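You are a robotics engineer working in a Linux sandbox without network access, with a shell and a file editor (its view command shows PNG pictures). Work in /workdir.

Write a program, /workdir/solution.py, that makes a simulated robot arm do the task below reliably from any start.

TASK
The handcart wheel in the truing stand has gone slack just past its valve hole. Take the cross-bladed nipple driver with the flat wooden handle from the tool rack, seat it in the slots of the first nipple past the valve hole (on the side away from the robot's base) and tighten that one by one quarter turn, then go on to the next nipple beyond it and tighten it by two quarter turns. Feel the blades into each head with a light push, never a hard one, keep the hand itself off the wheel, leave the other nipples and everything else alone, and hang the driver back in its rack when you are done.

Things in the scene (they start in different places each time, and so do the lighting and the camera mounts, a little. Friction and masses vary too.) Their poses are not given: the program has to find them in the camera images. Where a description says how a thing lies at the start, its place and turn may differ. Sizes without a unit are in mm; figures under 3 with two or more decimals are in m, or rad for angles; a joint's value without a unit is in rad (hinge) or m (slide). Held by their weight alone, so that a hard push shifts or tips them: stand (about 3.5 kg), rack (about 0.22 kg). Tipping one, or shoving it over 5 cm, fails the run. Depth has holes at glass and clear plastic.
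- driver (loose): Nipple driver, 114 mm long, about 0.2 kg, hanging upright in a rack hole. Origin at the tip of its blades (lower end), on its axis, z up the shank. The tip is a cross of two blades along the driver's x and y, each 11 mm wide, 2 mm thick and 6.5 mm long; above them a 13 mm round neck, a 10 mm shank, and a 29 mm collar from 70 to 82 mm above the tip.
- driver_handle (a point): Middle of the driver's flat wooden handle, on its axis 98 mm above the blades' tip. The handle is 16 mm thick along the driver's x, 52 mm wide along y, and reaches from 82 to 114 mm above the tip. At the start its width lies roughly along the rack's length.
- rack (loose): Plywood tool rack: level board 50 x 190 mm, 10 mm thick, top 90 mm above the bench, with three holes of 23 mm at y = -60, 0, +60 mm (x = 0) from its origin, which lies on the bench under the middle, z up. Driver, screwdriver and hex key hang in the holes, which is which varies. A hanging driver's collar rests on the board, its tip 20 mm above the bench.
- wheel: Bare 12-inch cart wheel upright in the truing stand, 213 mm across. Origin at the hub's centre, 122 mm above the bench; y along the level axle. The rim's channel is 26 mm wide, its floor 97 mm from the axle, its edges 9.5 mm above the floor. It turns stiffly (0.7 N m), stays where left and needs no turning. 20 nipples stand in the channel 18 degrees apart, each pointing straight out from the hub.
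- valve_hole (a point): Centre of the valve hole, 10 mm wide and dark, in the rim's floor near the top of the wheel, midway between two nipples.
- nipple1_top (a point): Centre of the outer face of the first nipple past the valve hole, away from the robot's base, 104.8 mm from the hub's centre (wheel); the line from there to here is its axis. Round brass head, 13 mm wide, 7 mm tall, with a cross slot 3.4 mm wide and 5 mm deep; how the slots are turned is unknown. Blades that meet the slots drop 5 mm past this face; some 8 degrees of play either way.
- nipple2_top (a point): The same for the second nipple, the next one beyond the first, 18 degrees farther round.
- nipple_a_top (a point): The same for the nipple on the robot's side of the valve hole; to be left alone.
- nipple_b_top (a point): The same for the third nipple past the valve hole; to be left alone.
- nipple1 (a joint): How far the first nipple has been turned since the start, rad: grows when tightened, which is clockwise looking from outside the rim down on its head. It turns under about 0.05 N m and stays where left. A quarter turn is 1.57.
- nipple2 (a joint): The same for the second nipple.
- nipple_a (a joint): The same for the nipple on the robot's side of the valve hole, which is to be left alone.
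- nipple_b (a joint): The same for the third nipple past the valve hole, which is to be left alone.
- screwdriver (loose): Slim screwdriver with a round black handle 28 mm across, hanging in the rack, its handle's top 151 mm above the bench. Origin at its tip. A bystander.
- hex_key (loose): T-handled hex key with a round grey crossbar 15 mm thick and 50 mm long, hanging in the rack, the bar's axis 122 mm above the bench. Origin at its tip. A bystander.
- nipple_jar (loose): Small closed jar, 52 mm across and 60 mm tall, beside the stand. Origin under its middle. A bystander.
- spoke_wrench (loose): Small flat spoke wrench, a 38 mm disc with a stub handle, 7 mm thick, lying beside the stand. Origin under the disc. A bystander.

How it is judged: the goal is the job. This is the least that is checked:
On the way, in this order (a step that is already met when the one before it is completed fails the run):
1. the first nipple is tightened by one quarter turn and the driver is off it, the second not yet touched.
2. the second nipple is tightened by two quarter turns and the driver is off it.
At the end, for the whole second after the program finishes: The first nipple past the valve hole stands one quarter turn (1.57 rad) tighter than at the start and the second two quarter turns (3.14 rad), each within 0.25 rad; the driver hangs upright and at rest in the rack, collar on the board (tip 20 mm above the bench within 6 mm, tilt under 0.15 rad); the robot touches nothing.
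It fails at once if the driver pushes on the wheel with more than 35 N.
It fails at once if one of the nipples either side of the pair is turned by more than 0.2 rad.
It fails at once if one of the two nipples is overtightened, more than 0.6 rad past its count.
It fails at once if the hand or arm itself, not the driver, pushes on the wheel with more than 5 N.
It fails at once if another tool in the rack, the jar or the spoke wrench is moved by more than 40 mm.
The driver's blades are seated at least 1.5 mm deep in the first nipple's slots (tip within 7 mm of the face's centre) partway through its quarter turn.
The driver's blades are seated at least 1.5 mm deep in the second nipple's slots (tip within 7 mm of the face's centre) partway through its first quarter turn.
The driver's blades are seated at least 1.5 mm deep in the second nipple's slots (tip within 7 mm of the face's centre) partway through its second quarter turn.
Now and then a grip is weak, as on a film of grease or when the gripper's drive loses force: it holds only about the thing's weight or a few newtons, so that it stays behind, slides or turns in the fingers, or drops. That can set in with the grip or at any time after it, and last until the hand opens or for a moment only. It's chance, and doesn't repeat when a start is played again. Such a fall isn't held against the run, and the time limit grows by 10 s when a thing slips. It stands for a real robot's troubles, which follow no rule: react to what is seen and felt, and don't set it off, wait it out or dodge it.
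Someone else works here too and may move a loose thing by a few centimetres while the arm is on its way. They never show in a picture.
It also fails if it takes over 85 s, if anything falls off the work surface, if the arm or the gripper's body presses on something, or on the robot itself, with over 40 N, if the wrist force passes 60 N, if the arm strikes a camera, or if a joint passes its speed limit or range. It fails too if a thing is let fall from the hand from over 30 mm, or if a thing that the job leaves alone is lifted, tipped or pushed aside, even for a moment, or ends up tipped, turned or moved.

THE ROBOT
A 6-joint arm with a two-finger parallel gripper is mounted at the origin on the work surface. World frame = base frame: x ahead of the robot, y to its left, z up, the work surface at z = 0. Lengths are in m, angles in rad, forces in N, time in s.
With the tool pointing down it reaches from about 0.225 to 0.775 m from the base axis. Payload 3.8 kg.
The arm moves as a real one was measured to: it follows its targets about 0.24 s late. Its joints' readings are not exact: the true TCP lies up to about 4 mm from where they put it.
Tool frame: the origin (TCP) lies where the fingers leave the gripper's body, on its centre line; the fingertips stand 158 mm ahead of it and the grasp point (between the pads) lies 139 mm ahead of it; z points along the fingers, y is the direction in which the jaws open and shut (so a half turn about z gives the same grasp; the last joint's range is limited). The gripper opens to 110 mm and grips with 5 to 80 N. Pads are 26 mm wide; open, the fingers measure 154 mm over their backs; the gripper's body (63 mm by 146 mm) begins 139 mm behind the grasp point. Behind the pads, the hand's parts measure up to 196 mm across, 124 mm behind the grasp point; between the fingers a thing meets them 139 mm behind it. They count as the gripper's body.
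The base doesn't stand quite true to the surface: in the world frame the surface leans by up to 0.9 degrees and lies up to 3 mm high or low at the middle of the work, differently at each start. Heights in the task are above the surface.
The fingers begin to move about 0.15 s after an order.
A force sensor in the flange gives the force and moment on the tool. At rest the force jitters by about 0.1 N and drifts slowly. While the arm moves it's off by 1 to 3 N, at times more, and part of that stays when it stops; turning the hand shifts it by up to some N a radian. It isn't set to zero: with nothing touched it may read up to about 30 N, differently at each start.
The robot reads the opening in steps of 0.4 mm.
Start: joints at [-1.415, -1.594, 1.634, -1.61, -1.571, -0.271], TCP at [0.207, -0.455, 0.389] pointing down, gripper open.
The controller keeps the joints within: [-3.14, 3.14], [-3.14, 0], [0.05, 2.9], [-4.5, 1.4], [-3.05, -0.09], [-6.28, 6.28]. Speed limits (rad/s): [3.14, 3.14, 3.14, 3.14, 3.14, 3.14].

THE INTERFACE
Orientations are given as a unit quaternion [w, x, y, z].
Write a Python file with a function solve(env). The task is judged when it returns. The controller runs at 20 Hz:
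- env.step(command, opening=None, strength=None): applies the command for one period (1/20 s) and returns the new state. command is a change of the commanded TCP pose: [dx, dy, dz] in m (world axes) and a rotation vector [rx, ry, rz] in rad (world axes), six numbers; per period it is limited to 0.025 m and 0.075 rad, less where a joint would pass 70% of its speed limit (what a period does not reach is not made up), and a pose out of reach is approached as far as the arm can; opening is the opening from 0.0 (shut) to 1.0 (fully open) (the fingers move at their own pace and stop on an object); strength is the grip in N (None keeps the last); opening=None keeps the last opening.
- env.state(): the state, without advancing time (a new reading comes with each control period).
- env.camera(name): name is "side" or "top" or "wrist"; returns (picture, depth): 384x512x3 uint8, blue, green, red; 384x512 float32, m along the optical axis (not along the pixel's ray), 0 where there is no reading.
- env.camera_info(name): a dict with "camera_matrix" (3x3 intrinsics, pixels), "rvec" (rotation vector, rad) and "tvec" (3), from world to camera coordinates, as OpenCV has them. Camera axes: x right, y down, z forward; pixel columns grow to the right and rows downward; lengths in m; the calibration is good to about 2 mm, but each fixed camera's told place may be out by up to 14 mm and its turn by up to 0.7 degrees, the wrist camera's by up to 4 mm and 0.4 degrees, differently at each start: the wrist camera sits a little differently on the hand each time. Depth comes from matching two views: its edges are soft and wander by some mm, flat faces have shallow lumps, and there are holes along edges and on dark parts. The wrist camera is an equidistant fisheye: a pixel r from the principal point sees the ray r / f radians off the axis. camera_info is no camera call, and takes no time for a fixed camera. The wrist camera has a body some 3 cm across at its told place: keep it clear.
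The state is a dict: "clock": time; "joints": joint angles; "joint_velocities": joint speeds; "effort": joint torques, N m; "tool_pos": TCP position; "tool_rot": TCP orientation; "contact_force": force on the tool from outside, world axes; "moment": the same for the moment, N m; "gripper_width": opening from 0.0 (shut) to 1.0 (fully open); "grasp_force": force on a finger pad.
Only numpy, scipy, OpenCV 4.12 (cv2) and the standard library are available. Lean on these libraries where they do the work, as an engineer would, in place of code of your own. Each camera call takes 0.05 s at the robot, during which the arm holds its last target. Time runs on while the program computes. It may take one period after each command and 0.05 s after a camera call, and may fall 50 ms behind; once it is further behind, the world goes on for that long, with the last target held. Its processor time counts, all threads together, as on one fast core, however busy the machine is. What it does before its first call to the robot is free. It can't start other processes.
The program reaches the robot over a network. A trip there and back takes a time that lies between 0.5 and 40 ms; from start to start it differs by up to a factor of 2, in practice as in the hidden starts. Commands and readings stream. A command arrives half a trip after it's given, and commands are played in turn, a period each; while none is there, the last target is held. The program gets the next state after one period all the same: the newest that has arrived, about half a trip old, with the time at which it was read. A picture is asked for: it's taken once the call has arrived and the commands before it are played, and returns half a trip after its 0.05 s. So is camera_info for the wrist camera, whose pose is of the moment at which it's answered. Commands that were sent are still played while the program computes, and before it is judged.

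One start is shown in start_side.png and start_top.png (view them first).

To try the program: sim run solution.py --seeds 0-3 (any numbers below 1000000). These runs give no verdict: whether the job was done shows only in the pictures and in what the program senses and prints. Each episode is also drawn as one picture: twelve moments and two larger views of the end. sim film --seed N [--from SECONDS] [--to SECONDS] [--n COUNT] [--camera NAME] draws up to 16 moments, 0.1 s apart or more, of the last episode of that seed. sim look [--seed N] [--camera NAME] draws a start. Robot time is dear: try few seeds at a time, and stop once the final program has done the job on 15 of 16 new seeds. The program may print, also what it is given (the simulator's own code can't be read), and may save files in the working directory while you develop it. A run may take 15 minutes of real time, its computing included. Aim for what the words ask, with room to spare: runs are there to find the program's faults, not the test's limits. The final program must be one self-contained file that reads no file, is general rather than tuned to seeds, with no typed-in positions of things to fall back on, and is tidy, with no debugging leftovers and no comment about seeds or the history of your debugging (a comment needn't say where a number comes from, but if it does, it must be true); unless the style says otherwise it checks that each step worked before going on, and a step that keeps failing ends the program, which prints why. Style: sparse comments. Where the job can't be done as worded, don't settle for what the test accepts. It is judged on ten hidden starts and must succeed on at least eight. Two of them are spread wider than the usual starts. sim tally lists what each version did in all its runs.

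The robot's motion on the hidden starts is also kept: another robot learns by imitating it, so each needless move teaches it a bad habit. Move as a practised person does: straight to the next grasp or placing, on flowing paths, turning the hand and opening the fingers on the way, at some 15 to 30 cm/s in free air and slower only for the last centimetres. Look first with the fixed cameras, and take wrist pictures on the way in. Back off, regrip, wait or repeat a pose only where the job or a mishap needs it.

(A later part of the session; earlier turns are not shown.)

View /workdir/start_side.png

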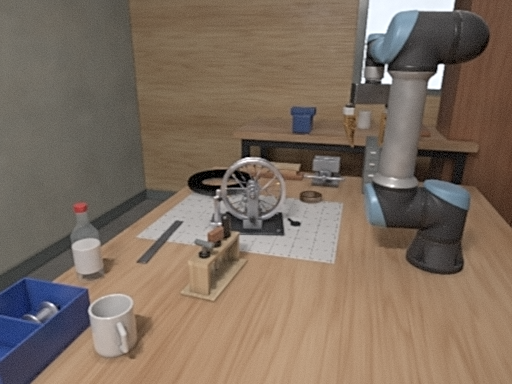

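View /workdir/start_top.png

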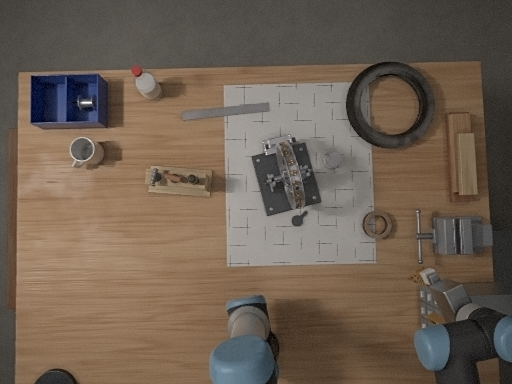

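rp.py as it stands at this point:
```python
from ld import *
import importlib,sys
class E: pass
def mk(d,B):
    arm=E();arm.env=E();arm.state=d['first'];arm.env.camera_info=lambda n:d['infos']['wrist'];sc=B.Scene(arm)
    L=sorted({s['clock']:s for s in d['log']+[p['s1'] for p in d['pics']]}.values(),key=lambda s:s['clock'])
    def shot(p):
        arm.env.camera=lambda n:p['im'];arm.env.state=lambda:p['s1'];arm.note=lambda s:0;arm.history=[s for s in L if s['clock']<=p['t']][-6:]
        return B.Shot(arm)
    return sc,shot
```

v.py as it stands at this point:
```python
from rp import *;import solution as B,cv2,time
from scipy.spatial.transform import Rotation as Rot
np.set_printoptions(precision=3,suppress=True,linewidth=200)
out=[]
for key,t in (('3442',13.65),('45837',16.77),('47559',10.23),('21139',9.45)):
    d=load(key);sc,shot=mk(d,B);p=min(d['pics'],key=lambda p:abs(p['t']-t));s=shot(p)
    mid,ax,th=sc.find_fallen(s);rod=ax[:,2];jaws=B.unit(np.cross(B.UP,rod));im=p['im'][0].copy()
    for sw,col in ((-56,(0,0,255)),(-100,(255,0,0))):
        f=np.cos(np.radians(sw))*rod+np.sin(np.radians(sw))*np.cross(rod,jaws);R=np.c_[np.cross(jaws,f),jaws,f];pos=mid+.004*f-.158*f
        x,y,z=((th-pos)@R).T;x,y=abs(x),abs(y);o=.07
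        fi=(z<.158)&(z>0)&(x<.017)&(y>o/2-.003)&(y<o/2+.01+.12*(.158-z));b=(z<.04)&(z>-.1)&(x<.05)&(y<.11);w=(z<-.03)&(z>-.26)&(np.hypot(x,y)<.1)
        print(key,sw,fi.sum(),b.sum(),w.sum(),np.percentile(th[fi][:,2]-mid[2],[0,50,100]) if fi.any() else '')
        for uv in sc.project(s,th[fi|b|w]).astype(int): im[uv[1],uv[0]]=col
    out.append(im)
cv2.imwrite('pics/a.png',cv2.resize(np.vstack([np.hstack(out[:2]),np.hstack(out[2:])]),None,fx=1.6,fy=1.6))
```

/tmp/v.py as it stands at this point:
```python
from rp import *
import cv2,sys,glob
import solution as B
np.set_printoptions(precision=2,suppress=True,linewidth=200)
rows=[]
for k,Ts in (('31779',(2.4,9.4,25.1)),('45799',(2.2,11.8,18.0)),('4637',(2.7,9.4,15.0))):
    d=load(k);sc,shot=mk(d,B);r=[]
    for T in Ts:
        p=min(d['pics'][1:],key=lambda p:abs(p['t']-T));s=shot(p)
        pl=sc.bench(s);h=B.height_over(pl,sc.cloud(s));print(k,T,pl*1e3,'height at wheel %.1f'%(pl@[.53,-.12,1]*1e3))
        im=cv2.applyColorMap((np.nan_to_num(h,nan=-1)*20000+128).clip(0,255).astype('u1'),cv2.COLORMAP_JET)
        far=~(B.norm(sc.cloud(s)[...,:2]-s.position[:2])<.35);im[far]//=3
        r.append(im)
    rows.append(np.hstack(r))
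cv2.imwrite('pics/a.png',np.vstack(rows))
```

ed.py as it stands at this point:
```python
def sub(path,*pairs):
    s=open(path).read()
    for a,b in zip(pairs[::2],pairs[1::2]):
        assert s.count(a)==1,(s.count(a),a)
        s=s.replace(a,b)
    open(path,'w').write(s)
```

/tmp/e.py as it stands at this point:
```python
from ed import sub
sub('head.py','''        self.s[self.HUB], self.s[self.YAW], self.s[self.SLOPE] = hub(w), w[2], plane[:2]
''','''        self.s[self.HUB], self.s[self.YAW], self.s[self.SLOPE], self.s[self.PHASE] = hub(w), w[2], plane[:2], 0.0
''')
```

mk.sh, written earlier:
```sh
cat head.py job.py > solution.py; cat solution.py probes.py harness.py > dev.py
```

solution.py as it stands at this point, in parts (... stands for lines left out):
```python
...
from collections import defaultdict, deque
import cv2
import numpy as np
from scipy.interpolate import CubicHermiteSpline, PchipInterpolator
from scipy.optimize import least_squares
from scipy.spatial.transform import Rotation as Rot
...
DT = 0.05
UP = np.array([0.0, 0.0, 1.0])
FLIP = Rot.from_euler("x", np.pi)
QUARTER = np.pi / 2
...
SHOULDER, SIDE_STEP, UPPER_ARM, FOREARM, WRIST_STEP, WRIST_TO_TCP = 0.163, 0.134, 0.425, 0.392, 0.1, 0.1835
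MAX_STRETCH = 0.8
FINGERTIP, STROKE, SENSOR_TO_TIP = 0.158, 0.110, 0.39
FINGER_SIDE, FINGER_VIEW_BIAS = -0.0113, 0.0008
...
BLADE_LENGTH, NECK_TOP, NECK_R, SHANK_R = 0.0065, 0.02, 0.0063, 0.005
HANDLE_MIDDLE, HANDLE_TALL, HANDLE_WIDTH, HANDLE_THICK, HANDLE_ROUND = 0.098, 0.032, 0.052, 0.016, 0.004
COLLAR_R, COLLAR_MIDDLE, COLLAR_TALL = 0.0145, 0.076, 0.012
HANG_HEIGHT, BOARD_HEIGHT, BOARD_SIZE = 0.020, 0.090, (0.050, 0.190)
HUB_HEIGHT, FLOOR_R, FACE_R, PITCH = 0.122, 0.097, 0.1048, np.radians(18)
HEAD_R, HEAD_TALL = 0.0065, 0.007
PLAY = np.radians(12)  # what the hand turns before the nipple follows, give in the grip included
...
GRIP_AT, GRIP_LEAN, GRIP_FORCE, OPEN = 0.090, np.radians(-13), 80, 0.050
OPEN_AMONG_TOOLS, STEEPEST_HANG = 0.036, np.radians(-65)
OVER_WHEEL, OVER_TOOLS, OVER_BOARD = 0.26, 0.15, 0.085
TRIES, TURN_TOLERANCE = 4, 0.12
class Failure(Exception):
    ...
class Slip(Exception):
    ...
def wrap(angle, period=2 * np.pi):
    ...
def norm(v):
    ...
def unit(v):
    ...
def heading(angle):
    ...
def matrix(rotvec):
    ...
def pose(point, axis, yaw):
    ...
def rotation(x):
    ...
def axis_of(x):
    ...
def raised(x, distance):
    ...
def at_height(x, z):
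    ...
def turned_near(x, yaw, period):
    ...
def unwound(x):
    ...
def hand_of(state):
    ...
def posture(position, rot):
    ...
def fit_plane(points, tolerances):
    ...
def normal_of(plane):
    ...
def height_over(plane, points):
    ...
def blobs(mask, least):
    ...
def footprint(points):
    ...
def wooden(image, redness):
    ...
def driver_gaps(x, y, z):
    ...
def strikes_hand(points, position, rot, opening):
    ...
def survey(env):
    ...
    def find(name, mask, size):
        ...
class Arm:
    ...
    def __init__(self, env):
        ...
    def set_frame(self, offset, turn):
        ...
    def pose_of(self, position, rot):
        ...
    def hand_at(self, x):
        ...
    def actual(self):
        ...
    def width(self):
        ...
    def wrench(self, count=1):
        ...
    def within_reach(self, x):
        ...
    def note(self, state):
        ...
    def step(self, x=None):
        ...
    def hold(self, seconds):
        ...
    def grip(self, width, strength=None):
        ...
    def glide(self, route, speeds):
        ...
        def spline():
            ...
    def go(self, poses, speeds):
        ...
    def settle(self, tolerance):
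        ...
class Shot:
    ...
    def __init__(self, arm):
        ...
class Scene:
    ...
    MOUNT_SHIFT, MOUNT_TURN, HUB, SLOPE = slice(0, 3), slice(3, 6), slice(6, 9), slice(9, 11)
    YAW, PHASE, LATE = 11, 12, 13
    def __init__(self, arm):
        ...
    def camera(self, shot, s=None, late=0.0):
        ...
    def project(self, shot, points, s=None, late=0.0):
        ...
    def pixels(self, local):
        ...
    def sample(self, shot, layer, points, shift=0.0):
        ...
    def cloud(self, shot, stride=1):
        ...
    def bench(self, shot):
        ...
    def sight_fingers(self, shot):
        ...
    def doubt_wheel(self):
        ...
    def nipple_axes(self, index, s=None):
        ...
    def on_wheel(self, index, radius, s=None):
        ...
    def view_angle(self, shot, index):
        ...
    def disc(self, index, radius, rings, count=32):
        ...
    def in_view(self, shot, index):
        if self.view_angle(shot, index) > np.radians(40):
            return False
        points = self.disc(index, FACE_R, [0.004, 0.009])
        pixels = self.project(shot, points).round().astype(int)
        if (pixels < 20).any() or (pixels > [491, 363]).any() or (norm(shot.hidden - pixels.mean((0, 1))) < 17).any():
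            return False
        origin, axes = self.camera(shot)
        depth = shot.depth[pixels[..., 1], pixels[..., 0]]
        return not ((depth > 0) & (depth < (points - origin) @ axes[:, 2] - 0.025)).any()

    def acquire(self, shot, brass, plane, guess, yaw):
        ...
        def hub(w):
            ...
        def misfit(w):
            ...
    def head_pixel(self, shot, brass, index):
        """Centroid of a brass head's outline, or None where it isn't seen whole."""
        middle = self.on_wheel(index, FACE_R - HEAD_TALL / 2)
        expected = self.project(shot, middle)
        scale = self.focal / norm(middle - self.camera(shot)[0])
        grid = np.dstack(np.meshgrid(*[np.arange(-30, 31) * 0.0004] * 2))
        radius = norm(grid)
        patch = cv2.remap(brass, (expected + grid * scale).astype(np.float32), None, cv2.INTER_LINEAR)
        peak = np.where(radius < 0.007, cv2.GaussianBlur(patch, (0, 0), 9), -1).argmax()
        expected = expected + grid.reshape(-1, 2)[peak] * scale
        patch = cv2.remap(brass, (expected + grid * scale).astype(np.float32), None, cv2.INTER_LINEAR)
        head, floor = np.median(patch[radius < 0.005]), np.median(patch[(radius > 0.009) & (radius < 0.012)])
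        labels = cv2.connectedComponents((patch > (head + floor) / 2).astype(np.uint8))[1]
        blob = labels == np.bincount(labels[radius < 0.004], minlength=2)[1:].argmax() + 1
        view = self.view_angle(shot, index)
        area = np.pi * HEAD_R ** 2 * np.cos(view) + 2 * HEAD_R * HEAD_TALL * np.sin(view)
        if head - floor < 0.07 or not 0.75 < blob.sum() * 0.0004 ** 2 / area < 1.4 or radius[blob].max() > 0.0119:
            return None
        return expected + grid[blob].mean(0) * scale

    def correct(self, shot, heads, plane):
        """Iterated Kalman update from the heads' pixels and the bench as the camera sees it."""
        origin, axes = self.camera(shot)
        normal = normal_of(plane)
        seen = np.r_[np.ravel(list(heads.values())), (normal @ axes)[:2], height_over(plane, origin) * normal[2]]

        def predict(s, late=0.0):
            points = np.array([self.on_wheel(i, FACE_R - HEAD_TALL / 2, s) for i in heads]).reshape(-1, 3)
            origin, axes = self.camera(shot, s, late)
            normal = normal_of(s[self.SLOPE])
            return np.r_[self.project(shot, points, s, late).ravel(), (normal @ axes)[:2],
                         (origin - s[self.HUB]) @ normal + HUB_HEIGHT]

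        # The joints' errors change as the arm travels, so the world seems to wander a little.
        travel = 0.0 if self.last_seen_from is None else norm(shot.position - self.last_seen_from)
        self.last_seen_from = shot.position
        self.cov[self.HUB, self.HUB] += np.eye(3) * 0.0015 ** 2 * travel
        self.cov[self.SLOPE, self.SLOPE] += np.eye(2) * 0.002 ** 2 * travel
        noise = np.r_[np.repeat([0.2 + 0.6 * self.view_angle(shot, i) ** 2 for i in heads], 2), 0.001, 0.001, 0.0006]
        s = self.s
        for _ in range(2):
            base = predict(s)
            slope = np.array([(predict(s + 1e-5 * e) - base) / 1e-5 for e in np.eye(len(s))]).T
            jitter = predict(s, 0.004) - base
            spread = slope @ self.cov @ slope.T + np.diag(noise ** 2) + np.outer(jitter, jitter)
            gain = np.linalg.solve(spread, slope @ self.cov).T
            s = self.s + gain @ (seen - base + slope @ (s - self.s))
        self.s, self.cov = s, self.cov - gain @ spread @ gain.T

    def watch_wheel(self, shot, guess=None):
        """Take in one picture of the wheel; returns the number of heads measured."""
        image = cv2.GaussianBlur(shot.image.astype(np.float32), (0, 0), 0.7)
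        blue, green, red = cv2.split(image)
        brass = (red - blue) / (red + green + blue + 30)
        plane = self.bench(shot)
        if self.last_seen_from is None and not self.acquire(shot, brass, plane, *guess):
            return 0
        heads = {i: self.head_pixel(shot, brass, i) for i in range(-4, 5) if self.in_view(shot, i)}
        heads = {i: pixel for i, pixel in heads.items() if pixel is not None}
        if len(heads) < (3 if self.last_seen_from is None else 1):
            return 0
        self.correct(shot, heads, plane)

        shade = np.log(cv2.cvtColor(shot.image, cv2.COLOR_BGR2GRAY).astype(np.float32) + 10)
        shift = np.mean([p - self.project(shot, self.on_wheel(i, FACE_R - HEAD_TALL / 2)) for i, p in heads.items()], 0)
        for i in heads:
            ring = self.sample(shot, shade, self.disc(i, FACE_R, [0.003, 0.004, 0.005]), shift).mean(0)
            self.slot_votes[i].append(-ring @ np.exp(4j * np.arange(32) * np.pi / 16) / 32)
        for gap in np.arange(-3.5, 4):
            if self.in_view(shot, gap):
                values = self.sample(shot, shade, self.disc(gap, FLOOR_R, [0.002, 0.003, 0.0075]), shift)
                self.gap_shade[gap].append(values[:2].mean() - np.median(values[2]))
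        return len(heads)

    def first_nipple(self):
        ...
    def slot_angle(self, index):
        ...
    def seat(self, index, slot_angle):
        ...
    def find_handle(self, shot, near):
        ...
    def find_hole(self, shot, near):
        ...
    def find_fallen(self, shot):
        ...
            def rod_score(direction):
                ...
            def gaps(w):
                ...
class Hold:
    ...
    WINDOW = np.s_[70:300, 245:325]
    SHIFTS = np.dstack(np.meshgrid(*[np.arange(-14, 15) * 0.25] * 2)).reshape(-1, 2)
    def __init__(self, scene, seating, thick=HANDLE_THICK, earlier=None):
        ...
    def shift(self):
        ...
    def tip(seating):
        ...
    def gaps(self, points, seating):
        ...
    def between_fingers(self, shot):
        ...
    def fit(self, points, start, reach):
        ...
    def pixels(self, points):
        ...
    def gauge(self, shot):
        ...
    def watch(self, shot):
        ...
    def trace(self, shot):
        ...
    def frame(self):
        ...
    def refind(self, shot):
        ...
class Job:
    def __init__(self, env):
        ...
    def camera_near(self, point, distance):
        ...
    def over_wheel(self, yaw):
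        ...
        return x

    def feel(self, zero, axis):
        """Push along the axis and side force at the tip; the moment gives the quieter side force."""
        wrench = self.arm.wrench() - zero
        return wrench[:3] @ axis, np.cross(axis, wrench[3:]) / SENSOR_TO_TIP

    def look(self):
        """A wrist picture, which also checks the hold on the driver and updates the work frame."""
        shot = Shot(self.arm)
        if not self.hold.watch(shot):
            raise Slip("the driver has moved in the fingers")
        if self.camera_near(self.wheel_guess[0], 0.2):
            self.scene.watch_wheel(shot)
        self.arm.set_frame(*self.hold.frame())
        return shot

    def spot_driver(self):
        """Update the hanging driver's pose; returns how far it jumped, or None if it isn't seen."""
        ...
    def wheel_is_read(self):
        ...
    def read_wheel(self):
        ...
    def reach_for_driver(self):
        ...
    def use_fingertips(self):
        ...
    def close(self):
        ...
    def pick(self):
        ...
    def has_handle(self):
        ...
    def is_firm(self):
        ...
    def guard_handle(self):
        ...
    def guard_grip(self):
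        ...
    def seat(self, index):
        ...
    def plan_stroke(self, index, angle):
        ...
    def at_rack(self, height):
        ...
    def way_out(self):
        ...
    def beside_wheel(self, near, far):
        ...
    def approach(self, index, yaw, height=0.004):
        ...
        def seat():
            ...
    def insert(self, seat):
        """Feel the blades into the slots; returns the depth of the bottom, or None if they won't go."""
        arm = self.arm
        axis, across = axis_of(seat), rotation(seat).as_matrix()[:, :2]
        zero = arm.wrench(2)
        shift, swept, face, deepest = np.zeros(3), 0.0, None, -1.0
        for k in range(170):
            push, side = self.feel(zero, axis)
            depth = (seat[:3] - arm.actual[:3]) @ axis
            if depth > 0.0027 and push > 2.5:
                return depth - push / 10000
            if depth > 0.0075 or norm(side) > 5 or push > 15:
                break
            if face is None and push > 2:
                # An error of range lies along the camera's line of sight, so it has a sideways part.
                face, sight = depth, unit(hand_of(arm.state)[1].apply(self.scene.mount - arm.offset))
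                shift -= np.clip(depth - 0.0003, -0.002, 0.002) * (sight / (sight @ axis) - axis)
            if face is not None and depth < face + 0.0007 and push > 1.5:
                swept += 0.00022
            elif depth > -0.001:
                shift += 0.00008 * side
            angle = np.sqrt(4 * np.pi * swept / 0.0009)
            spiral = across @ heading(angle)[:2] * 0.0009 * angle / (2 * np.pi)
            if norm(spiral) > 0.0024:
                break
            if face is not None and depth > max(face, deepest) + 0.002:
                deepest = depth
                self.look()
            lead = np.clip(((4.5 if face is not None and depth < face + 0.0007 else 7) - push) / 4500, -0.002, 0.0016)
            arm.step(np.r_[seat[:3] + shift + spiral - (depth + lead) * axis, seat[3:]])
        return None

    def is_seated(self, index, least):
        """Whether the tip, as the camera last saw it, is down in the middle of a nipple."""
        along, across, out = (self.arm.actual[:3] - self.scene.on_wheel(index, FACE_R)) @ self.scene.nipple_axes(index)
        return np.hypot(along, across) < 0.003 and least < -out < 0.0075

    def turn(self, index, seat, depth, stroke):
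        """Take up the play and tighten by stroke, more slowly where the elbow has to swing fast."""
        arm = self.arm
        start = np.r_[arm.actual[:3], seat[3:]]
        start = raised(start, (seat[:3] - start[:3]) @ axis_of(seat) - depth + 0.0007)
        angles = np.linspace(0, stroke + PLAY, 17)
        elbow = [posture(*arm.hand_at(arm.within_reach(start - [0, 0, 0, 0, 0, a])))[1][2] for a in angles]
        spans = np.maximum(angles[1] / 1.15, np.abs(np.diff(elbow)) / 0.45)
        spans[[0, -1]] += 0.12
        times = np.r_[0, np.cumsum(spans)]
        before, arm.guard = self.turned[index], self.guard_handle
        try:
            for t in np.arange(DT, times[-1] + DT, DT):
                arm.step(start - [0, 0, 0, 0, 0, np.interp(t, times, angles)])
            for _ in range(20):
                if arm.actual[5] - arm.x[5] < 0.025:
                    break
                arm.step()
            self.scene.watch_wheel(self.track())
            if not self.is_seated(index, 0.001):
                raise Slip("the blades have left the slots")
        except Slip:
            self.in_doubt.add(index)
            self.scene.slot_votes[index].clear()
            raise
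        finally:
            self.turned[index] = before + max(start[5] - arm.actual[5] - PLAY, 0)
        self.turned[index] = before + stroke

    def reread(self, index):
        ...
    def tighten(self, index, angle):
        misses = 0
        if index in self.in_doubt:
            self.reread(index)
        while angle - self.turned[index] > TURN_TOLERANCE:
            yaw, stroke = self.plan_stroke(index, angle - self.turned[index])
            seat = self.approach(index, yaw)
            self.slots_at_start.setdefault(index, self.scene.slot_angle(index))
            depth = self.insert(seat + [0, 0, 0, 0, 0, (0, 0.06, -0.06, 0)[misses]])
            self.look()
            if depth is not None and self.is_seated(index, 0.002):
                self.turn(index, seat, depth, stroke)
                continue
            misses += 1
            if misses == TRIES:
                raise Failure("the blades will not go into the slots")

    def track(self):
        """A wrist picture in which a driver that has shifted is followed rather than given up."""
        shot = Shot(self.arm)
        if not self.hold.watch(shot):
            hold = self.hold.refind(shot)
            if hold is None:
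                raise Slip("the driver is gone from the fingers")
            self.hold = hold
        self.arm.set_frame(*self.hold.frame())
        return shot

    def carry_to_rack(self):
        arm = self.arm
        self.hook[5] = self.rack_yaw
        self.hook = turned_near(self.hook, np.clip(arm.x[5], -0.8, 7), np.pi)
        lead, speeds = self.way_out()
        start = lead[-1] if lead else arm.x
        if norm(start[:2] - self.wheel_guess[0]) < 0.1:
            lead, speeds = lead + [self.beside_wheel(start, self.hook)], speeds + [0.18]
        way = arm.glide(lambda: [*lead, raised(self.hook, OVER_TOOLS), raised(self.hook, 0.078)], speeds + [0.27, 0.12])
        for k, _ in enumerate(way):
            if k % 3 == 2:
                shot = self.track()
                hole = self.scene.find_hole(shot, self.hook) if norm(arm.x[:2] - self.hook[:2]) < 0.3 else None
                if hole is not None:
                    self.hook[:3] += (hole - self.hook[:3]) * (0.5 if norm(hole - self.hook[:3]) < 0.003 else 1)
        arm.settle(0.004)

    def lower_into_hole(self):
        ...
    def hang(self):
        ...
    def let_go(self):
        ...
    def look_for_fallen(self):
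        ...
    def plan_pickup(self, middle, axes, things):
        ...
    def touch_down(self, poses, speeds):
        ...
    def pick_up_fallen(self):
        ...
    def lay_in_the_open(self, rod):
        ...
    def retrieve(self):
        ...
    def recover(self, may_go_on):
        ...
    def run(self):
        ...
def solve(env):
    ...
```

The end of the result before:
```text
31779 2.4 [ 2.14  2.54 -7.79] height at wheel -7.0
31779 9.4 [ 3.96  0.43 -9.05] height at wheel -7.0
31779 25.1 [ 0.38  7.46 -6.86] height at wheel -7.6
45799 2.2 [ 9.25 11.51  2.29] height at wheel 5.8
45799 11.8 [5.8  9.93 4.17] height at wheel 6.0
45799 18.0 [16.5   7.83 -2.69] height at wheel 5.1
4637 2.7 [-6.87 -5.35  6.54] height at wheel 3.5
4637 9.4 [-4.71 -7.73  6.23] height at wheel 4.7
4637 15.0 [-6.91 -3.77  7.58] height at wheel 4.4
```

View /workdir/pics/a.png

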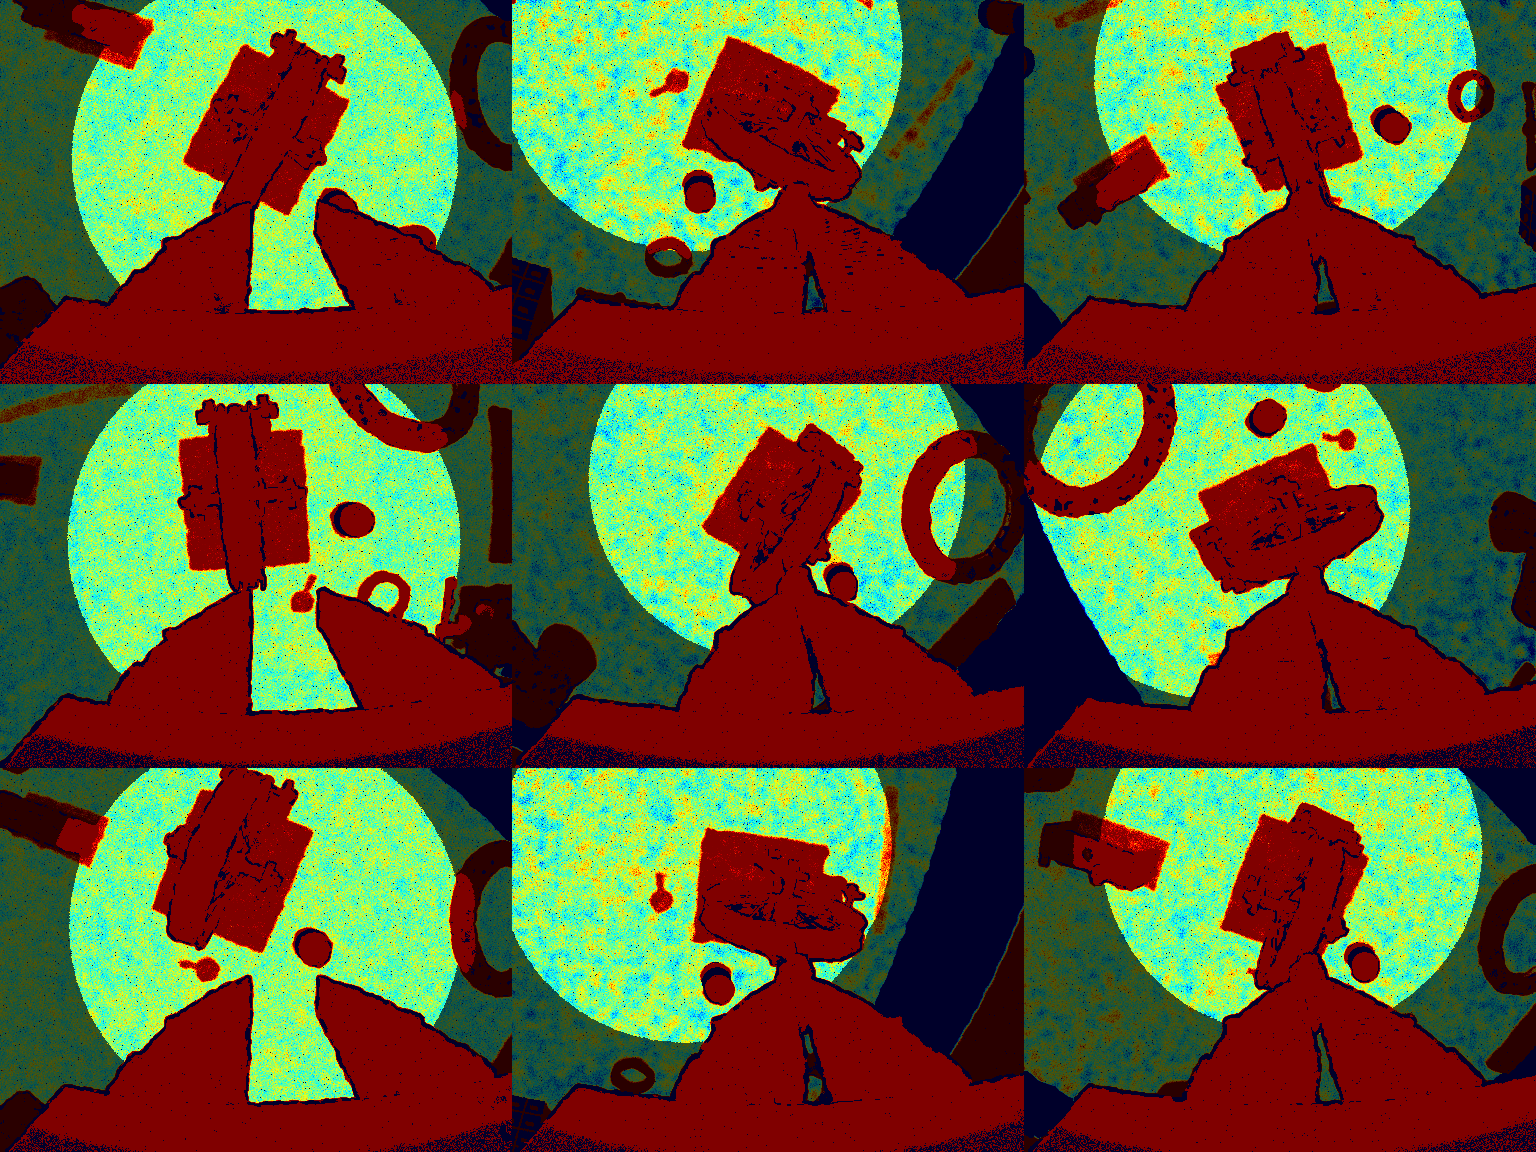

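```bash
cd /workdir && export PYTHONPATH=$PYTHONPATH:.; cat > /tmp/v.py <<'E'
from rp import *
import cv2,sys,glob
import solution as B
np.set_printoptions(precision=2,suppress=True,linewidth=200)
for k,T,err,bias in (('4637',9.45,.39,1.07),('36519',9.13,-.29,-.16),('31779',9.4,-3.4,-.31),('46394',9.12,-.1,.73),('17494',9.72,-.1,.09),('57190',8.33,-.35,.9),('45799',11.82,1.1,1.54),('53781',33.32,-1.25,1.01),('31100',10.44,-.2,.11),('3106',11.55,.4,.55),('45519',21.76,-.1,.17),('29863',36.37,.3,-.36),('47559',32.54,.4,.25),('45837',37.42,.1,.45)):
    d=load(k);sc,shot=mk(d,B)
    e=E();e.camera=lambda n:d['pics'][0]['im'];e.camera_info=lambda n:d['infos'][n]
    g,_=B.survey(e);res=[]
    for p in d['pics'][1:]:
        if p['t']>T+.01: break
        s=shot(p)
        if sc.grip_y is None: sc.sight_fingers(s);continue
        if B.norm(sc.camera(s)[0][:2]-g[0])<(.13 if p['t']<4 else .2) and (p['t']<4 or p['t']>T-3):
            if not sc.watch_wheel(s,g): continue
            h=B.height_over(sc.bench(s),sc.camera(s)[0]);o,ax=sc.camera(s)
            v=[]
            for i in np.arange(-3.5,4):
                if sc.in_view(s,i) and sc.gap_shade[i][-1]>-.2:
                    P=sc.disc(i,B.FLOOR_R,[.001,.002,.003],12);px=sc.project(s,P).round().astype(int);z=s.depth[px[...,1],px[...,0]]
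                    m=(P-o)@ax[:,2];v+=list((m-z)[z>0])
            if v: res.append((p['t'],np.median(v)*1e3,h-(o[2]-sc.s[8]+.122)))
    r=np.array(res);print(k,'err',err,'bias',bias,'fly',r[r[:,0]<4,1].round(1),'hover',r[r[:,0]>4,1].round(1),'hubz %.1f mz %.1f'%(sc.s[8]*1e3,sc.s[2]*1e3))
E
python /tmp/v.py
```

```text
4637 err 0.39 bias 1.07 fly [-1.2 -1.3 -1.1 -0.8 -1.3] hover [-0.8 -1.3] hubz 125.3 mz -0.3
36519 err -0.29 bias -0.16 fly [-0.3 -0.2 -0.3 -0.4 -0.3 -0.3 -0.5] hover [ 0.5 -0.5  0.3] hubz 123.2 mz -0.1
31779 err -3.4 bias -0.31 fly [ 0.7  0.4  0.4  0.2  0.2 -0.2] hover [2.6] hubz 117.4 mz -1.8
46394 err -0.1 bias 0.73 fly [-0.5 -0.4 -0.3 -0.2 -0.1 -0.1 -0.2] hover [-0.4 -0.4 -0.6] hubz 121.4 mz -0.3
17494 err -0.1 bias 0.09 fly [-0.5 -0.3 -0.7 -0.5 -0.6  0.3] hover [-0.2 -0.4 -0. ] hubz 123.7 mz -0.9
57190 err -0.35 bias 0.9 fly [-0.9 -0.5 -0.2 -0.4 -0.5 -0.9 -0.9] hover [-1.3 -0.8] hubz 128.3 mz -0.4
45799 err 1.1 bias 1.54 fly [-2.1 -2.  -2.  -1.8 -2.  -1.9 -1.9] hover [-1.8 -2.  -2.7 -2.1] hubz 127.2 mz 0.4
53781 err -1.25 bias 1.01 fly [-0.4  0.5 -0.2 -0.1 -0.1  0.4] hover [-0.3 -0.4  0.2  1.   0.4] hubz 128.3 mz -0.1
31100 err -0.2 bias 0.11 fly [-0.  -0.2 -0.2 -0.4 -0.4 -0.7 -1.4] hover [-0.4  0.1  0.4 -0.6] hubz 123.8 mz -1.0
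3106 err 0.4 bias 0.55 fly [-1.1 -1.3 -1.3 -1.2 -1.4 -1.5 -0.9] hover [-0.6  0.4] hubz 127.0 mz -1.0
45519 err -0.1 bias 0.17 fly [-0.2 -0.1  0.1 -0.2 -0.2 -0.3 -0.1] hover [-1.3 -0.1 -0.6] hubz 125.5 mz 0.0
29863 err 0.3 bias -0.36 fly [-0.   0.4  0.3  0.1  0.  -0.1 -0.3] hover [-0.5 -0.2 -0.3 -0.5 -0.1] hubz 125.3 mz 0.6
47559 err 0.4 bias 0.25 fly [-0.7 -0.7 -0.8 -0.7 -0.6 -0.7 -0.6] hover [-0.3 -0.7 -0.2 -0.9] hubz 121.9 mz -0.1
45837 err 0.1 bias 0.45 fly [-0.  -0.2 -0.7 -0.4 -0.7 -0.7 -0.8] hover [-0.3  0.  -0.2 -0.4] hubz 122.9 mz -0.8
```

```bash
cd /workdir && export PYTHONPATH=$PYTHONPATH:.; cat > ev.py <<'E'
from rp import *
import cv2,sys,types
np.set_printoptions(precision=1,suppress=True,linewidth=200)
R={'4637':(9.45,11.20,15.03,16.88),'36519':(9.13,10.78,14.51,16.31),'31779':(9.40,17.96,25.13,26.73),'46394':(9.12,10.77,14.81,16.46),'17494':(9.72,11.38,16.01,17.88),'57190':(8.33,9.98,14.40,16.10),'45799':(11.82,13.72,18.03,19.93),'53781':(33.32,34.87,38.81,40.36),'31100':(10.44,12.04,15.85,17.40),'3106':(11.55,13.20,18.30,20.25),'45519':(21.76,23.41,27.65,29.40),'29863':(36.37,38.17,43.41,45.06),'47559':(32.54,34.34,41.12,42.98),'45837':(37.42,39.12,45.12,46.92),'3442':(56.01,57.81,63.83,65.58),'33546':(49.29,51.09,55.14,56.89)}
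D={}
def ev(*subs,verbose=True):
  src=open('solution.py').read()
  for a,b in zip(subs[::2],subs[1::2]): assert a in src,a; src=src.replace(a,b)
  B=types.ModuleType('B');exec(src,B.__dict__);out=[]
  for k,T in R.items():
    if k not in D:
        d=load(k);tl=np.array([s['clock'] for s in d['log']]);o=np.array([s['o'] for s in d['log']])
        tc=tl[np.where((o[1:]==0)&(o[:-1]!=0)&(tl[1:]<T[0]))[0][-1]];d['tc']=tc
        d['pics']=[p for p in d['pics'] if p['t']<3.6 or tc-1.2<p['t']<T[2]+.02];D[k]=d
    d=D[k];tc=d['tc'];sc,shot=mk(d,B);tl=np.array([s['clock'] for s in d['log']])
    e=E();e.camera=lambda n:d['pics'][0]['im'];e.camera_info=lambda n:d['infos'][n]
    g,_=B.survey(e);hook=hold=None;es=[];ns=[]
    for p in d['pics'][1:]:
        s=shot(p);t=p['t'];near=B.norm(sc.camera(s)[0][:2]-g[0])
        if sc.grip_y is None: sc.sight_fingers(s)
        elif t<3.6:
            if near<.135: sc.watch_wheel(s,g)
        elif t<tc+.02:
            f=sc.find_handle(s,s.position);last=s
            if f is not None: hook=f if hook is None else .6*hook+.4*B.turned_near(f,hook[5],np.pi)
        else:
            if hold is None:
                origin,axes=sc.camera(last);m=sc.mount+sc.mount_rot@((B.raised(hook,B.HANDLE_MIDDLE)[:3]-origin)@axes)
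                hold=B.Hold(sc,np.r_[m[0],sc.grip_y,m[2],B.GRIP_LEAN]);hold.gauge(last);first=sc.first_nipple()
            hold.watch(s)
            if near<.2: ns.append(sc.watch_wheel(s))
            for j in (0,1):
                if abs(t-T[2*j])<.02:
                    st=d['log'][np.argmin(abs(tl-T[2*j+1]))];pp,rr=B.hand_of(st)
                    es.append(rr.inv().apply(pp+rr.apply(hold.frame()[0])-sc.on_wheel(first+j,B.FACE_R-.0055))@hold.frame()[1].as_matrix()*1e3);ns.append('|')
    out.append(np.ravel(es))
    if verbose: print(k.ljust(6),np.ravel(es),'mz %.1f'%(sc.s[2]*1e3),''.join(map(str,ns)))
  out=np.array(out);np.set_printoptions(precision=2);print('mean',out.mean(0),'sd',out.std(0),'max',abs(out).max(0));np.set_printoptions(precision=1)
A=('0.75 < blob.sum','0.55 < blob.sum')
if __name__=='__main__': ev(); ev(*A)
E
python ev.py
```

```text
4637   [1.3 0.9 9.5 1.1 0.8 9.5] mz 0.6 22|22222232|
36519  [1.3 1.  9.2 1.4 1.  9.4] mz -0.0 321|2222221|
31779  [ 2.4  0.7 11.9  1.3  1.2 12.4] mz -3.4 2|2222212222222322|
46394  [ 0.9  1.  11.3  0.8  0.7 11.1] mz 0.1 122|222222222|
17494  [ 0.9  1.2 21.9  1.4  1.2 22.1] mz 0.4 122|22222222122|
57190  [ 1.4  1.4  9.8  1.3  1.3 10. ] mz 1.4 0222|2222222222|
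45799  [ 0.1 -0.3  1.3  0.1 -0.   1.2] mz 6.1 2231|2333322222|
53781  [ 1.2  0.6 10.5  1.1  0.5 10.2] mz 1.4 33322|22222222|
31100  [ 0.9  0.1 12.4  1.  -0.1 12. ] mz -1.7 1222|2222222|
3106   [ 0.4  2.7 12.7  0.1  2.7 13.3] mz 0.6 011|1221222222221|
45519  [-0.1  0.1 -0.3 -0.1  0.1 -0.5] mz -1.2 122|211112222|
29863  [ 1.   1.4 17.6  1.   1.4 17.2] mz 0.3 0043322|2112122222222|
47559  [ 1.4  0.9 17.9  1.3  0.9 17.8] mz 0.4 3222|2221232222232221221|
45837  [-0.   0.2 20.7 -0.3  0.3 21. ] mz -0.6 3332|2222222333222322|
3442   [ 0.2  0.4 11.6  0.3  0.5 11.3] mz 2.2 34432|2222233333222321|
33546  [-0.2  0.4 15.3 -0.8  0.1 14.8] mz 1.4 2121|212222|
mean [ 0.81  0.78 12.08  0.67  0.79 12.05] sd [0.68 0.69 5.81 0.67 0.68 5.85] max [ 2.37  2.67 21.88  1.37  2.65 22.08]
4637   [1.3 0.9 9.5 1.1 0.8 9.5] mz 0.6 22|22222232|
36519  [1.3 1.3 9.2 1.3 1.  9.3] mz -0.0 322|2222222|
31779  [ 2.4  0.7 11.9  1.3  1.2 12.4] mz -3.4 2|2222222222222322|
46394  [ 0.9  1.  11.3  0.8  0.7 11.1] mz 0.1 122|222222222|
17494  [ 0.9  1.2 21.9  1.4  1.2 22.1] mz 0.4 122|22222222122|
57190  [ 1.4  1.4  9.8  1.3  1.3 10. ] mz 1.4 0222|2222222222|
45799  [ 0.1 -0.3  1.3  0.1 -0.   1.2] mz 6.1 2231|2333322222|
53781  [ 1.2  0.6 10.5  1.1  0.5 10.2] mz 1.4 33322|22222222|
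31100  [ 0.9  0.1 12.4  1.  -0.1 12. ] mz -1.7 1222|2222222|
3106   [-0.1  3.3 12.8  0.1  2.5 13.2] mz 0.5 122|2222222222222|
45519  [-0.1  0.1 -0.3 -0.1  0.1 -0.6] mz -1.1 122|222222223|
29863  [ 1.   1.4 17.7  1.1  1.4 17.2] mz 0.4 0043322|2222222322222|
47559  [ 1.4  0.9 17.9  1.3  1.  17.8] mz 0.3 3322|2222232222232222222|
45837  [-0.   0.2 20.7 -0.3  0.3 21. ] mz -0.6 3332|2222222333222322|
3442   [ 0.1  0.4 11.6  0.2  0.5 11.4] mz 2.3 34432|2222233333322322|
33546  [-0.2  0.5 15.2 -0.8  0.1 14.9] mz 1.4 3222|222222|
mean [ 0.78  0.84 12.09  0.67  0.78 12.03] sd [0.71 0.79 5.81 0.67 0.67 5.86] max [ 2.37  3.25 21.88  1.37  2.54 22.08]
```

```bash
cd /workdir && export PYTHONPATH=$PYTHONPATH:.; sed -e 's/hold.gauge(last);/hold.gauge(last);print(hook,hold.seating*1e3,hold.depth_bias,tc,t,last.position);/' -e "s/^if __name__.*/R={k:R[k] for k in ('4637','17494')};ev()/" -e 's/f=sc.find_handle(s,s.position);/f=sc.find_handle(s,s.position);print(t,s.position*1e3,f is not None and f*1e3);/' ev.py > /tmp/ev1.py; python /tmp/ev1.py
```

```text
4.5583 [537.5 351.1 362.7] [ 538.6  334.2   22.8   -0.3    7.5 1658.3]
4.775 [537.6 365.9 342.5] [ 538.4  335.5   22.    -1.     7.6 1663.5]
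4.9833 [537.7 368.7 316.5] [ 538.4  335.6   23.1   -0.9    7.9 1682.3]
5.1917 [537.5 369.1 294.3] [ 538.9  334.7   22.9   -0.5    7.7 1670. ]
5.4 [537.2 369.1 277.1] [ 538.6  335.7   22.6   -0.8    7.7 1647.4]
[ 0.5  0.3  0.  -0.   0.   1.7] [  -1.3    1.   160.1 -226.9] 0.0009237638919269347 5.65 5.7083 [0.5 0.4 0.3]
4637   [1.3 0.9 9.5 1.1 0.8 9.5] mz 0.6 22|22222232|
4.575 [441.2 267.9 359.1] [ 438.4  242.9   23.8    8.3    4.8 1602.3]
4.7833 [439.4 274.2 339. ] [ 438.5  242.8   23.9    8.1    4.6 1596.1]
5.0 [438.9 275.2 312. ] [ 438.4  242.6   23.     8.2    4.5 1574.5]
5.2167 [438.8 275.1 290.2] [ 438.2  242.6   23.2    8.2    4.6 1583.4]
[0.4 0.2 0.  0.  0.  1.6] [  -3.8    1.7  171.8 -226.9] 0.0007665764292737206 5.6167 5.675 [0.4 0.3 0.3]
17494  [ 0.9  1.2 21.9  1.4  1.2 22.1] mz 0.4 122|22222222122|
mean [ 1.07  1.07 15.69  1.21  0.99 15.8 ] sd [0.22 0.12 6.19 0.16 0.23 6.28] max [ 1.3   1.18 21.88  1.37  1.22 22.08]
```

```bash
cd /workdir && export PYTHONPATH=$PYTHONPATH:.; sed -i 's/\[0\]\[-1\]\];d/[0][-1]+1];d/' ev.py; cat > /tmp/ev2.py <<'E'
from ev import *
ev(*A)
for q,w in ((.0015,.3),(.003,0),(.003,.3),(.005,.3)):
    print(q,w)
    ev(*A,'norm(shot.position - self.last_seen_from)','norm(shot.position - self.last_seen_from)+%f*norm(cv2.Rodrigues(shot.rot@self.lr.T)[0].ravel())'%w,'        self.last_seen_from = shot.position','        self.last_seen_from = shot.position;self.lr=shot.rot','0.0015 ** 2 * travel','%f ** 2 * travel'%q,verbose=q==.003 and w>0)
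E
python /tmp/ev2.py
```

```text
4637   [ 0.3  0.2  0.2  0.1 -0.   0.3] mz 0.5 22|22222222|
36519  [-0.   0.3 -0.2  0.   0.  -0.2] mz -0.0 322|2222222|
31779  [ 0.9 -0.5 -1.6 -0.2 -0.  -1. ] mz -3.4 2|2222222222222322|
46394  [ 0.1  0.5 -0.2 -0.   0.2 -0.4] mz 0.1 122|222222122|
17494  [ 0.1  0.1 -0.1  0.6  0.2  0.1] mz 0.4 122|22222222122|
57190  [-0.1  0.1 -0.2 -0.   0.1 -0.1] mz 1.4 0222|2222222122|
45799  [ 0.  -0.3  1.1  0.  -0.   1.1] mz 6.1 2231|2333322222|
53781  [ 0.1 -0.1 -1.2 -0.  -0.1 -1.5] mz 1.4 33322|22222222|
31100  [-0.2  0.1 -0.1 -0.1 -0.  -0.6] mz -1.7 1222|2222222|
3106   [-0.2  0.7  0.4 -0.   0.   0.8] mz 0.4 122|2222222221222|
45519  [-0.   0.1 -0.2 -0.1  0.1 -0.5] mz -1.1 122|222222223|
29863  [-0.  -0.1  0.3  0.  -0.1 -0.3] mz 0.3 0043322|2222222222222|
47559  [ 0.2 -0.   0.3  0.1  0.1  0.2] mz 0.3 3322|2222232222231122222|
45837  [ 0.3  0.  -0.1  0.1  0.1  0.2] mz -0.6 3322|2222222223222322|
3442   [-0.  -0.   0.3  0.   0.1  0. ] mz 2.2 34422|2222233222322322|
33546  [ 0.8  0.3  0.2  0.2 -0.1 -0.2] mz 1.4 3222|222222|
mean [ 0.14  0.1  -0.07  0.04  0.03 -0.13] sd [0.3  0.29 0.6  0.16 0.09 0.62] max [0.89 0.72 1.55 0.58 0.23 1.52]
0.0015 0.3
mean [ 0.16  0.09 -0.01  0.05  0.04 -0.11] sd [0.3  0.29 0.59 0.16 0.09 0.61] max [0.9  0.74 1.47 0.59 0.22 1.42]
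0.003 0
mean [ 0.18  0.1   0.04  0.07  0.04 -0.08] sd [0.36 0.27 0.56 0.14 0.09 0.58] max [1.21 0.74 1.37 0.56 0.21 1.22]
0.003 0.3
4637   [ 0.4  0.2  0.5  0.1 -0.   0.6] mz 0.0 22|22222222|
36519  [ 0.   0.3 -0.1  0.   0.   0. ] mz 0.0 322|2222222|
31779  [ 1.2 -0.3 -1.3  0.1  0.1 -0.9] mz -1.5 3|2222222222222322|
46394  [ 0.1  0.5 -0.1  0.1  0.2 -0.3] mz -0.1 122|222222122|
17494  [ 0.1  0.2 -0.1  0.5  0.1  0.1] mz -0.1 122|22222222122|
57190  [-0.   0.1 -0.   0.   0.2 -0.1] mz -0.1 0222|2222222122|
45799  [-0.  -0.2  1.2  0.   0.1  1.2] mz 1.2 2231|2333322222|
53781  [ 0.3 -0.1 -0.7  0.1 -0.3 -1.1] mz 0.2 33322|22222222|
31100  [-0.2  0.1  0.  -0.   0.  -0.4] mz -1.1 1222|2222222|
3106   [-0.1  0.7  0.5 -0.1  0.   0.6] mz -0.3 122|2222222221222|
45519  [-0.   0.1 -0.2 -0.   0.1 -0.5] mz -0.2 122|222222223|
29863  [-0.  -0.2  0.2 -0.1 -0.  -0.3] mz 0.1 0043322|2222222222222|
47559  [ 0.3 -0.   0.5  0.1  0.1  0.2] mz 0.0 3322|2222232222231122222|
45837  [ 0.4 -0.  -0.   0.1  0.1  0.1] mz -0.2 3322|2222222223322322|
3442   [ 0.  -0.1  0.4  0.1  0.1  0.1] mz 0.5 34422|2222233222322322|
33546  [0.8 0.2 0.4 0.3 0.  0. ] mz 0.1 3222|222222|
mean [ 0.2   0.1   0.08  0.08  0.04 -0.04] sd [0.36 0.27 0.54 0.15 0.1  0.55] max [1.23 0.74 1.25 0.53 0.26 1.17]
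0.005 0.3
mean [0.19 0.1  0.1  0.09 0.03 0.01] sd [0.38 0.28 0.51 0.15 0.1  0.52] max [1.27 0.78 1.19 0.51 0.3  1.17]
```

```bash
cd /workdir && export PYTHONPATH=$PYTHONPATH:.; sed -i 's/if near<.2:/if near<.3:/' ev.py; cat > /tmp/ev2.py <<'E'
from ev import *
ev(*A,verbose=False)
ev(*A,'np.eye(3) * 0.0015 ** 2 * travel','np.diag([.002,.002,.004]) ** 2 * travel')
ev(*A,'np.eye(3) * 0.0015 ** 2 * travel','np.diag([.003,.003,.004]) ** 2 * travel',verbose=False)
ev(*A,'np.eye(3) * 0.0015 ** 2 * travel','np.diag([.002,.002,.004]) ** 2 * travel','np.radians(40)','np.radians(46)',verbose=False)
E
python /tmp/ev2.py
```

```text
mean [ 0.15  0.1  -0.05  0.04  0.02 -0.13] sd [0.3  0.29 0.61 0.17 0.1  0.62] max [0.89 0.72 1.6  0.58 0.23 1.54]
4637   [ 0.4  0.2  0.4  0.1 -0.   0.5] mz 0.4 00122|22222222|
36519  [-0.   0.4 -0.1  0.1  0.   0. ] mz 0.1 01322|2222222|
31779  [ 0.9 -0.5 -1.5 -0.2 -0.  -1.1] mz -3.1 01222|22222222222222322|
46394  [ 0.1  0.5 -0.2  0.   0.2 -0.4] mz 0.1 00122|222222122|
17494  [ 0.1  0.1 -0.   0.6  0.2  0.1] mz 0.3 00122|22222222122|
57190  [-0.1  0.1 -0.1  0.   0.1 -0.1] mz 1.0 00000000222|2222222122|
45799  [ 0.  -0.3  1.2  0.  -0.   1.1] mz 5.2 02231|2333322222|
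53781  [ 0.2 -0.1 -1.   0.  -0.2 -1.4] mz 1.1 0000000233322|22222222|
31100  [-0.2  0.1  0.  -0.1 -0.  -0.4] mz -1.5 001222|2222222|
3106   [-0.1  0.7  0.5 -0.   0.   0.8] mz 0.1 00122|2222222221222|
45519  [-0.   0.1 -0.2 -0.1  0.1 -0.5] mz -0.9 00122|222222223|
29863  [-0.  -0.1  0.2 -0.  -0.1 -0.3] mz 0.3 0043322|2222222222222|
47559  [ 0.3 -0.   0.4  0.1  0.1  0.2] mz 0.3 233222|2222232222231122222|
45837  [ 0.4 -0.  -0.   0.1  0.1  0.2] mz -0.4 333322|2222222223222322|
3442   [-0.  -0.   0.3  0.   0.1 -0. ] mz 1.8 0334422|2222233222322322|
33546  [ 0.8  0.3  0.3  0.2 -0.2 -0.1] mz 1.0 023222|222222222|
mean [ 0.17  0.1   0.02  0.05  0.03 -0.09] sd [0.31 0.28 0.6  0.16 0.11 0.6 ] max [0.92 0.73 1.5  0.57 0.22 1.41]
mean [ 0.19  0.1   0.04  0.07  0.03 -0.07] sd [0.36 0.29 0.59 0.15 0.11 0.58] max [1.21 0.75 1.54 0.56 0.22 1.22]
mean [ 0.22  0.1   0.06  0.06  0.03 -0.12] sd [0.34 0.3  0.55 0.17 0.12 0.61] max [1.18 0.77 1.27 0.55 0.27 1.53]
```

```bash
cd /workdir && export PYTHONPATH=$PYTHONPATH:.; cat > /tmp/e.py <<'E'
from ed import sub
sub('head.py','0.75 < blob.sum','0.55 < blob.sum','np.eye(3) * 0.0015 ** 2 * travel','np.diag([0.002, 0.002, 0.004]) ** 2 * travel',
'(3 if self.last_seen_from is None else 1)','(2 if self.last_seen_from is None else 1)')
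sub('job.py','''    def look(self):
        """A wrist picture, which also checks the hold on the driver and updates the work frame."""
        shot = Shot(self.arm)
        if not self.hold.watch(shot):
            raise Slip("the driver has moved in the fingers")
        if self.camera_near(self.wheel_guess[0], 0.2):
''','''    def look(self, follow=False):
        """A wrist picture that checks the hold on the driver; a shifted one is a Slip unless followed."""
        shot = Shot(self.arm)
        if not self.hold.watch(shot):
            hold = self.hold.refind(shot) if follow else None
            if hold is None:
                raise Slip("the driver has moved in the fingers")
            self.hold = hold
        if self.camera_near(self.wheel_guess[0], 0.3):
''','''    def track(self):
        """A wrist picture in which a driver that has shifted is followed rather than given up."""
        shot = Shot(self.arm)
        if not self.hold.watch(shot):
            hold = self.hold.refind(shot)
            if hold is None:
                raise Slip("the driver is gone from the fingers")
            self.hold = hold
        self.arm.set_frame(*self.hold.frame())
        return shot

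''','','self.scene.watch_wheel(self.track())','self.look(follow=True)','shot = self.track()','shot = self.look(follow=True)','        self.track()\n','        self.look(follow=True)\n',
'''    def is_seated(self, index, least):''','''    def is_seated(self, index):''','''least < -out < 0.0075''','''0.001 < -out < 0.008''',
'''is_seated(index, 0.001):''','''is_seated(index):''','''is_seated(index, 0.002):''','''is_seated(index):''',
'''        shift, swept, face, deepest = np.zeros(3), 0.0, None, -1.0
        for k in range(170):
''','''        shift, swept, face, deepest, stuck = np.zeros(3), 0.0, None, -1.0, 0
        for _ in range(170):
''','''            if depth > 0.0027 and push > 2.5:
                return depth - push / 10000
            if depth > 0.0075 or norm(side) > 5 or push > 15:
                break
''','''            if push > 2.5 and (depth > 0.0026 or (face is not None and depth > face + 0.003)):
                return depth - push / 10000
            if depth > 0.008 or norm(side) > 5 or push > 15 or stuck > 20:
                break
''','''            if face is not None and depth < face + 0.0007 and push > 1.5:
                swept += 0.00022
            elif depth > -0.001:
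                shift += 0.00008 * side
''','''            on_face = face is not None and depth < face + 0.0007
            stuck = stuck + 1 if push > 4 and not on_face else 0
            if on_face and push > 1.5:
                swept += 0.00022
            elif depth > -0.001:
                shift += 0.00008 * side
''','''((4.5 if face is not None and depth < face + 0.0007 else 7) - push)''','''((4.5 if on_face else 7) - push)''')
E
python /tmp/e.py; sh mk.sh; python -m pyflakes solution.py; md5sum solution.py;  sim run dev.py --seeds 102,107 | grep -v -E "printed|drawn|holes" | cut -c1-170
```

```text
215d4df100d077bef130f5b65a732d1e  solution.py
seed 102: ran (30.77 s, 0.09 s of it while the program computed)
  peaks (forces smoothed over 0.04 s; joint_speed as a share of its limit): {'wrist_N': 8.04, 'joint_speed': 0.45}
    2.97 wheel [ 0.51 -0.1   0.12] first -1 lean2 2 gaps [(6, -0.75), (5, 0.06), (6, 0.04)] votes [5, 6]
    5.74 pick [0.53 0.3  4.67] seating [  -2.29    1.55  151.1  -226.89] [ 0.29  0.   -2.06 24.46] 672 bias -0.46 w 13.7 80.0
    9.40 hover mount [ 2.21 -1.97 -0.94] tip [-23.13  -0.95 244.19] shift [1.25 0.5 ] yaw 5.17 mis 0.18
    10.75 insert 3.45 at [ 0.06 -0.55  3.89]
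    12.97 turned err [-0.58  0.    2.96] mount [ 2.18 -1.88 -1.14]
    14.89 hover mount [ 2.47 -2.18 -2.73] tip [-22.92  -0.85 242.43] shift [1.25 0.5 ] yaw 2.76 mis 0.04
    16.49 insert 4.14 at [-0.01 -0.03  4.59]
    20.11 turned err [0.17 0.16 3.93] mount [ 2.48 -2.04 -2.63]
    23.33 hole [0.77 1.77 1.54]
    25.53 lowered True [ 0.08 -0.    1.29]
    26.49 DONE
    VERIFY slot change deg (a,1,2,b) [None, -0.7, -1.4, -2.0] counted {-1: 1.57, 0: 3.14}
    KEY 31779
seed 107: ran (34.38 s, 0.09 s of it while the program computed)
  peaks (forces smoothed over 0.04 s; joint_speed as a share of its limit): {'wrist_N': 7.76, 'joint_speed': 0.44}
    3.20 wheel [ 0.62 -0.15  0.12] first 0 lean2 11 gaps [(7, -0.95), (8, 0.07), (6, -0.01)] votes [8, 8]
    5.97 pick [0.56 0.1  4.89] seating [  -1.01    0.78  151.19 -226.89] [-0.4   0.   -1.07 35.77] 588 bias 0.54 w 13.35 80.0
    6.03   ! approach Slip('the grip has gone weak')
    the grip has gone weak
    6.13   refind [  -1.63    0.78  150.16 -193.01]
    6.98 lowered True [-0.03 -0.08 -4.35]
    7.23 recovered
    8.34 pick [0.56 0.1  4.9 ] seating [  -0.76    0.78  149.34 -226.89] [-1.51  0.    0.68 29.19] 560 bias 0.65 w 11.95 80.0
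    11.36 hover mount [ 0.54  0.18 -0.17] tip [-23.79  -0.98 244.9 ] shift [ 1.  -0.5] yaw 5.51 mis 0.12
    13.01 insert 4.85 at [-0.07  0.11  5.23]
    15.23 turned err [-0.26  0.09  4.51] mount [ 0.53  0.42 -0.47]
    18.98 hover mount [ 0.65  0.47 -1.02] tip [-23.7   -0.61 244.06] shift [ 1.  -0.5] yaw 1.49 mis 3.32
    20.63 insert 4.61 at [0.03 0.19 5.03]
    24.56 turned err [0.26 0.02 4.31] mount [ 0.59  0.43 -0.79]
    27.24 hole [-0.41  2.05  0.36]
    29.54 lowered True [ 0.21 -0.01  0.49]
    30.50 DONE
    VERIFY slot change deg (a,1,2,b) [-0.0, -1.2, -0.3, None] counted {0: 1.57, 1: 3.14}
    KEY 2079
    WEAK (6.03, 19) (6.53, 8) (6.98, 8) 19
2 run
```

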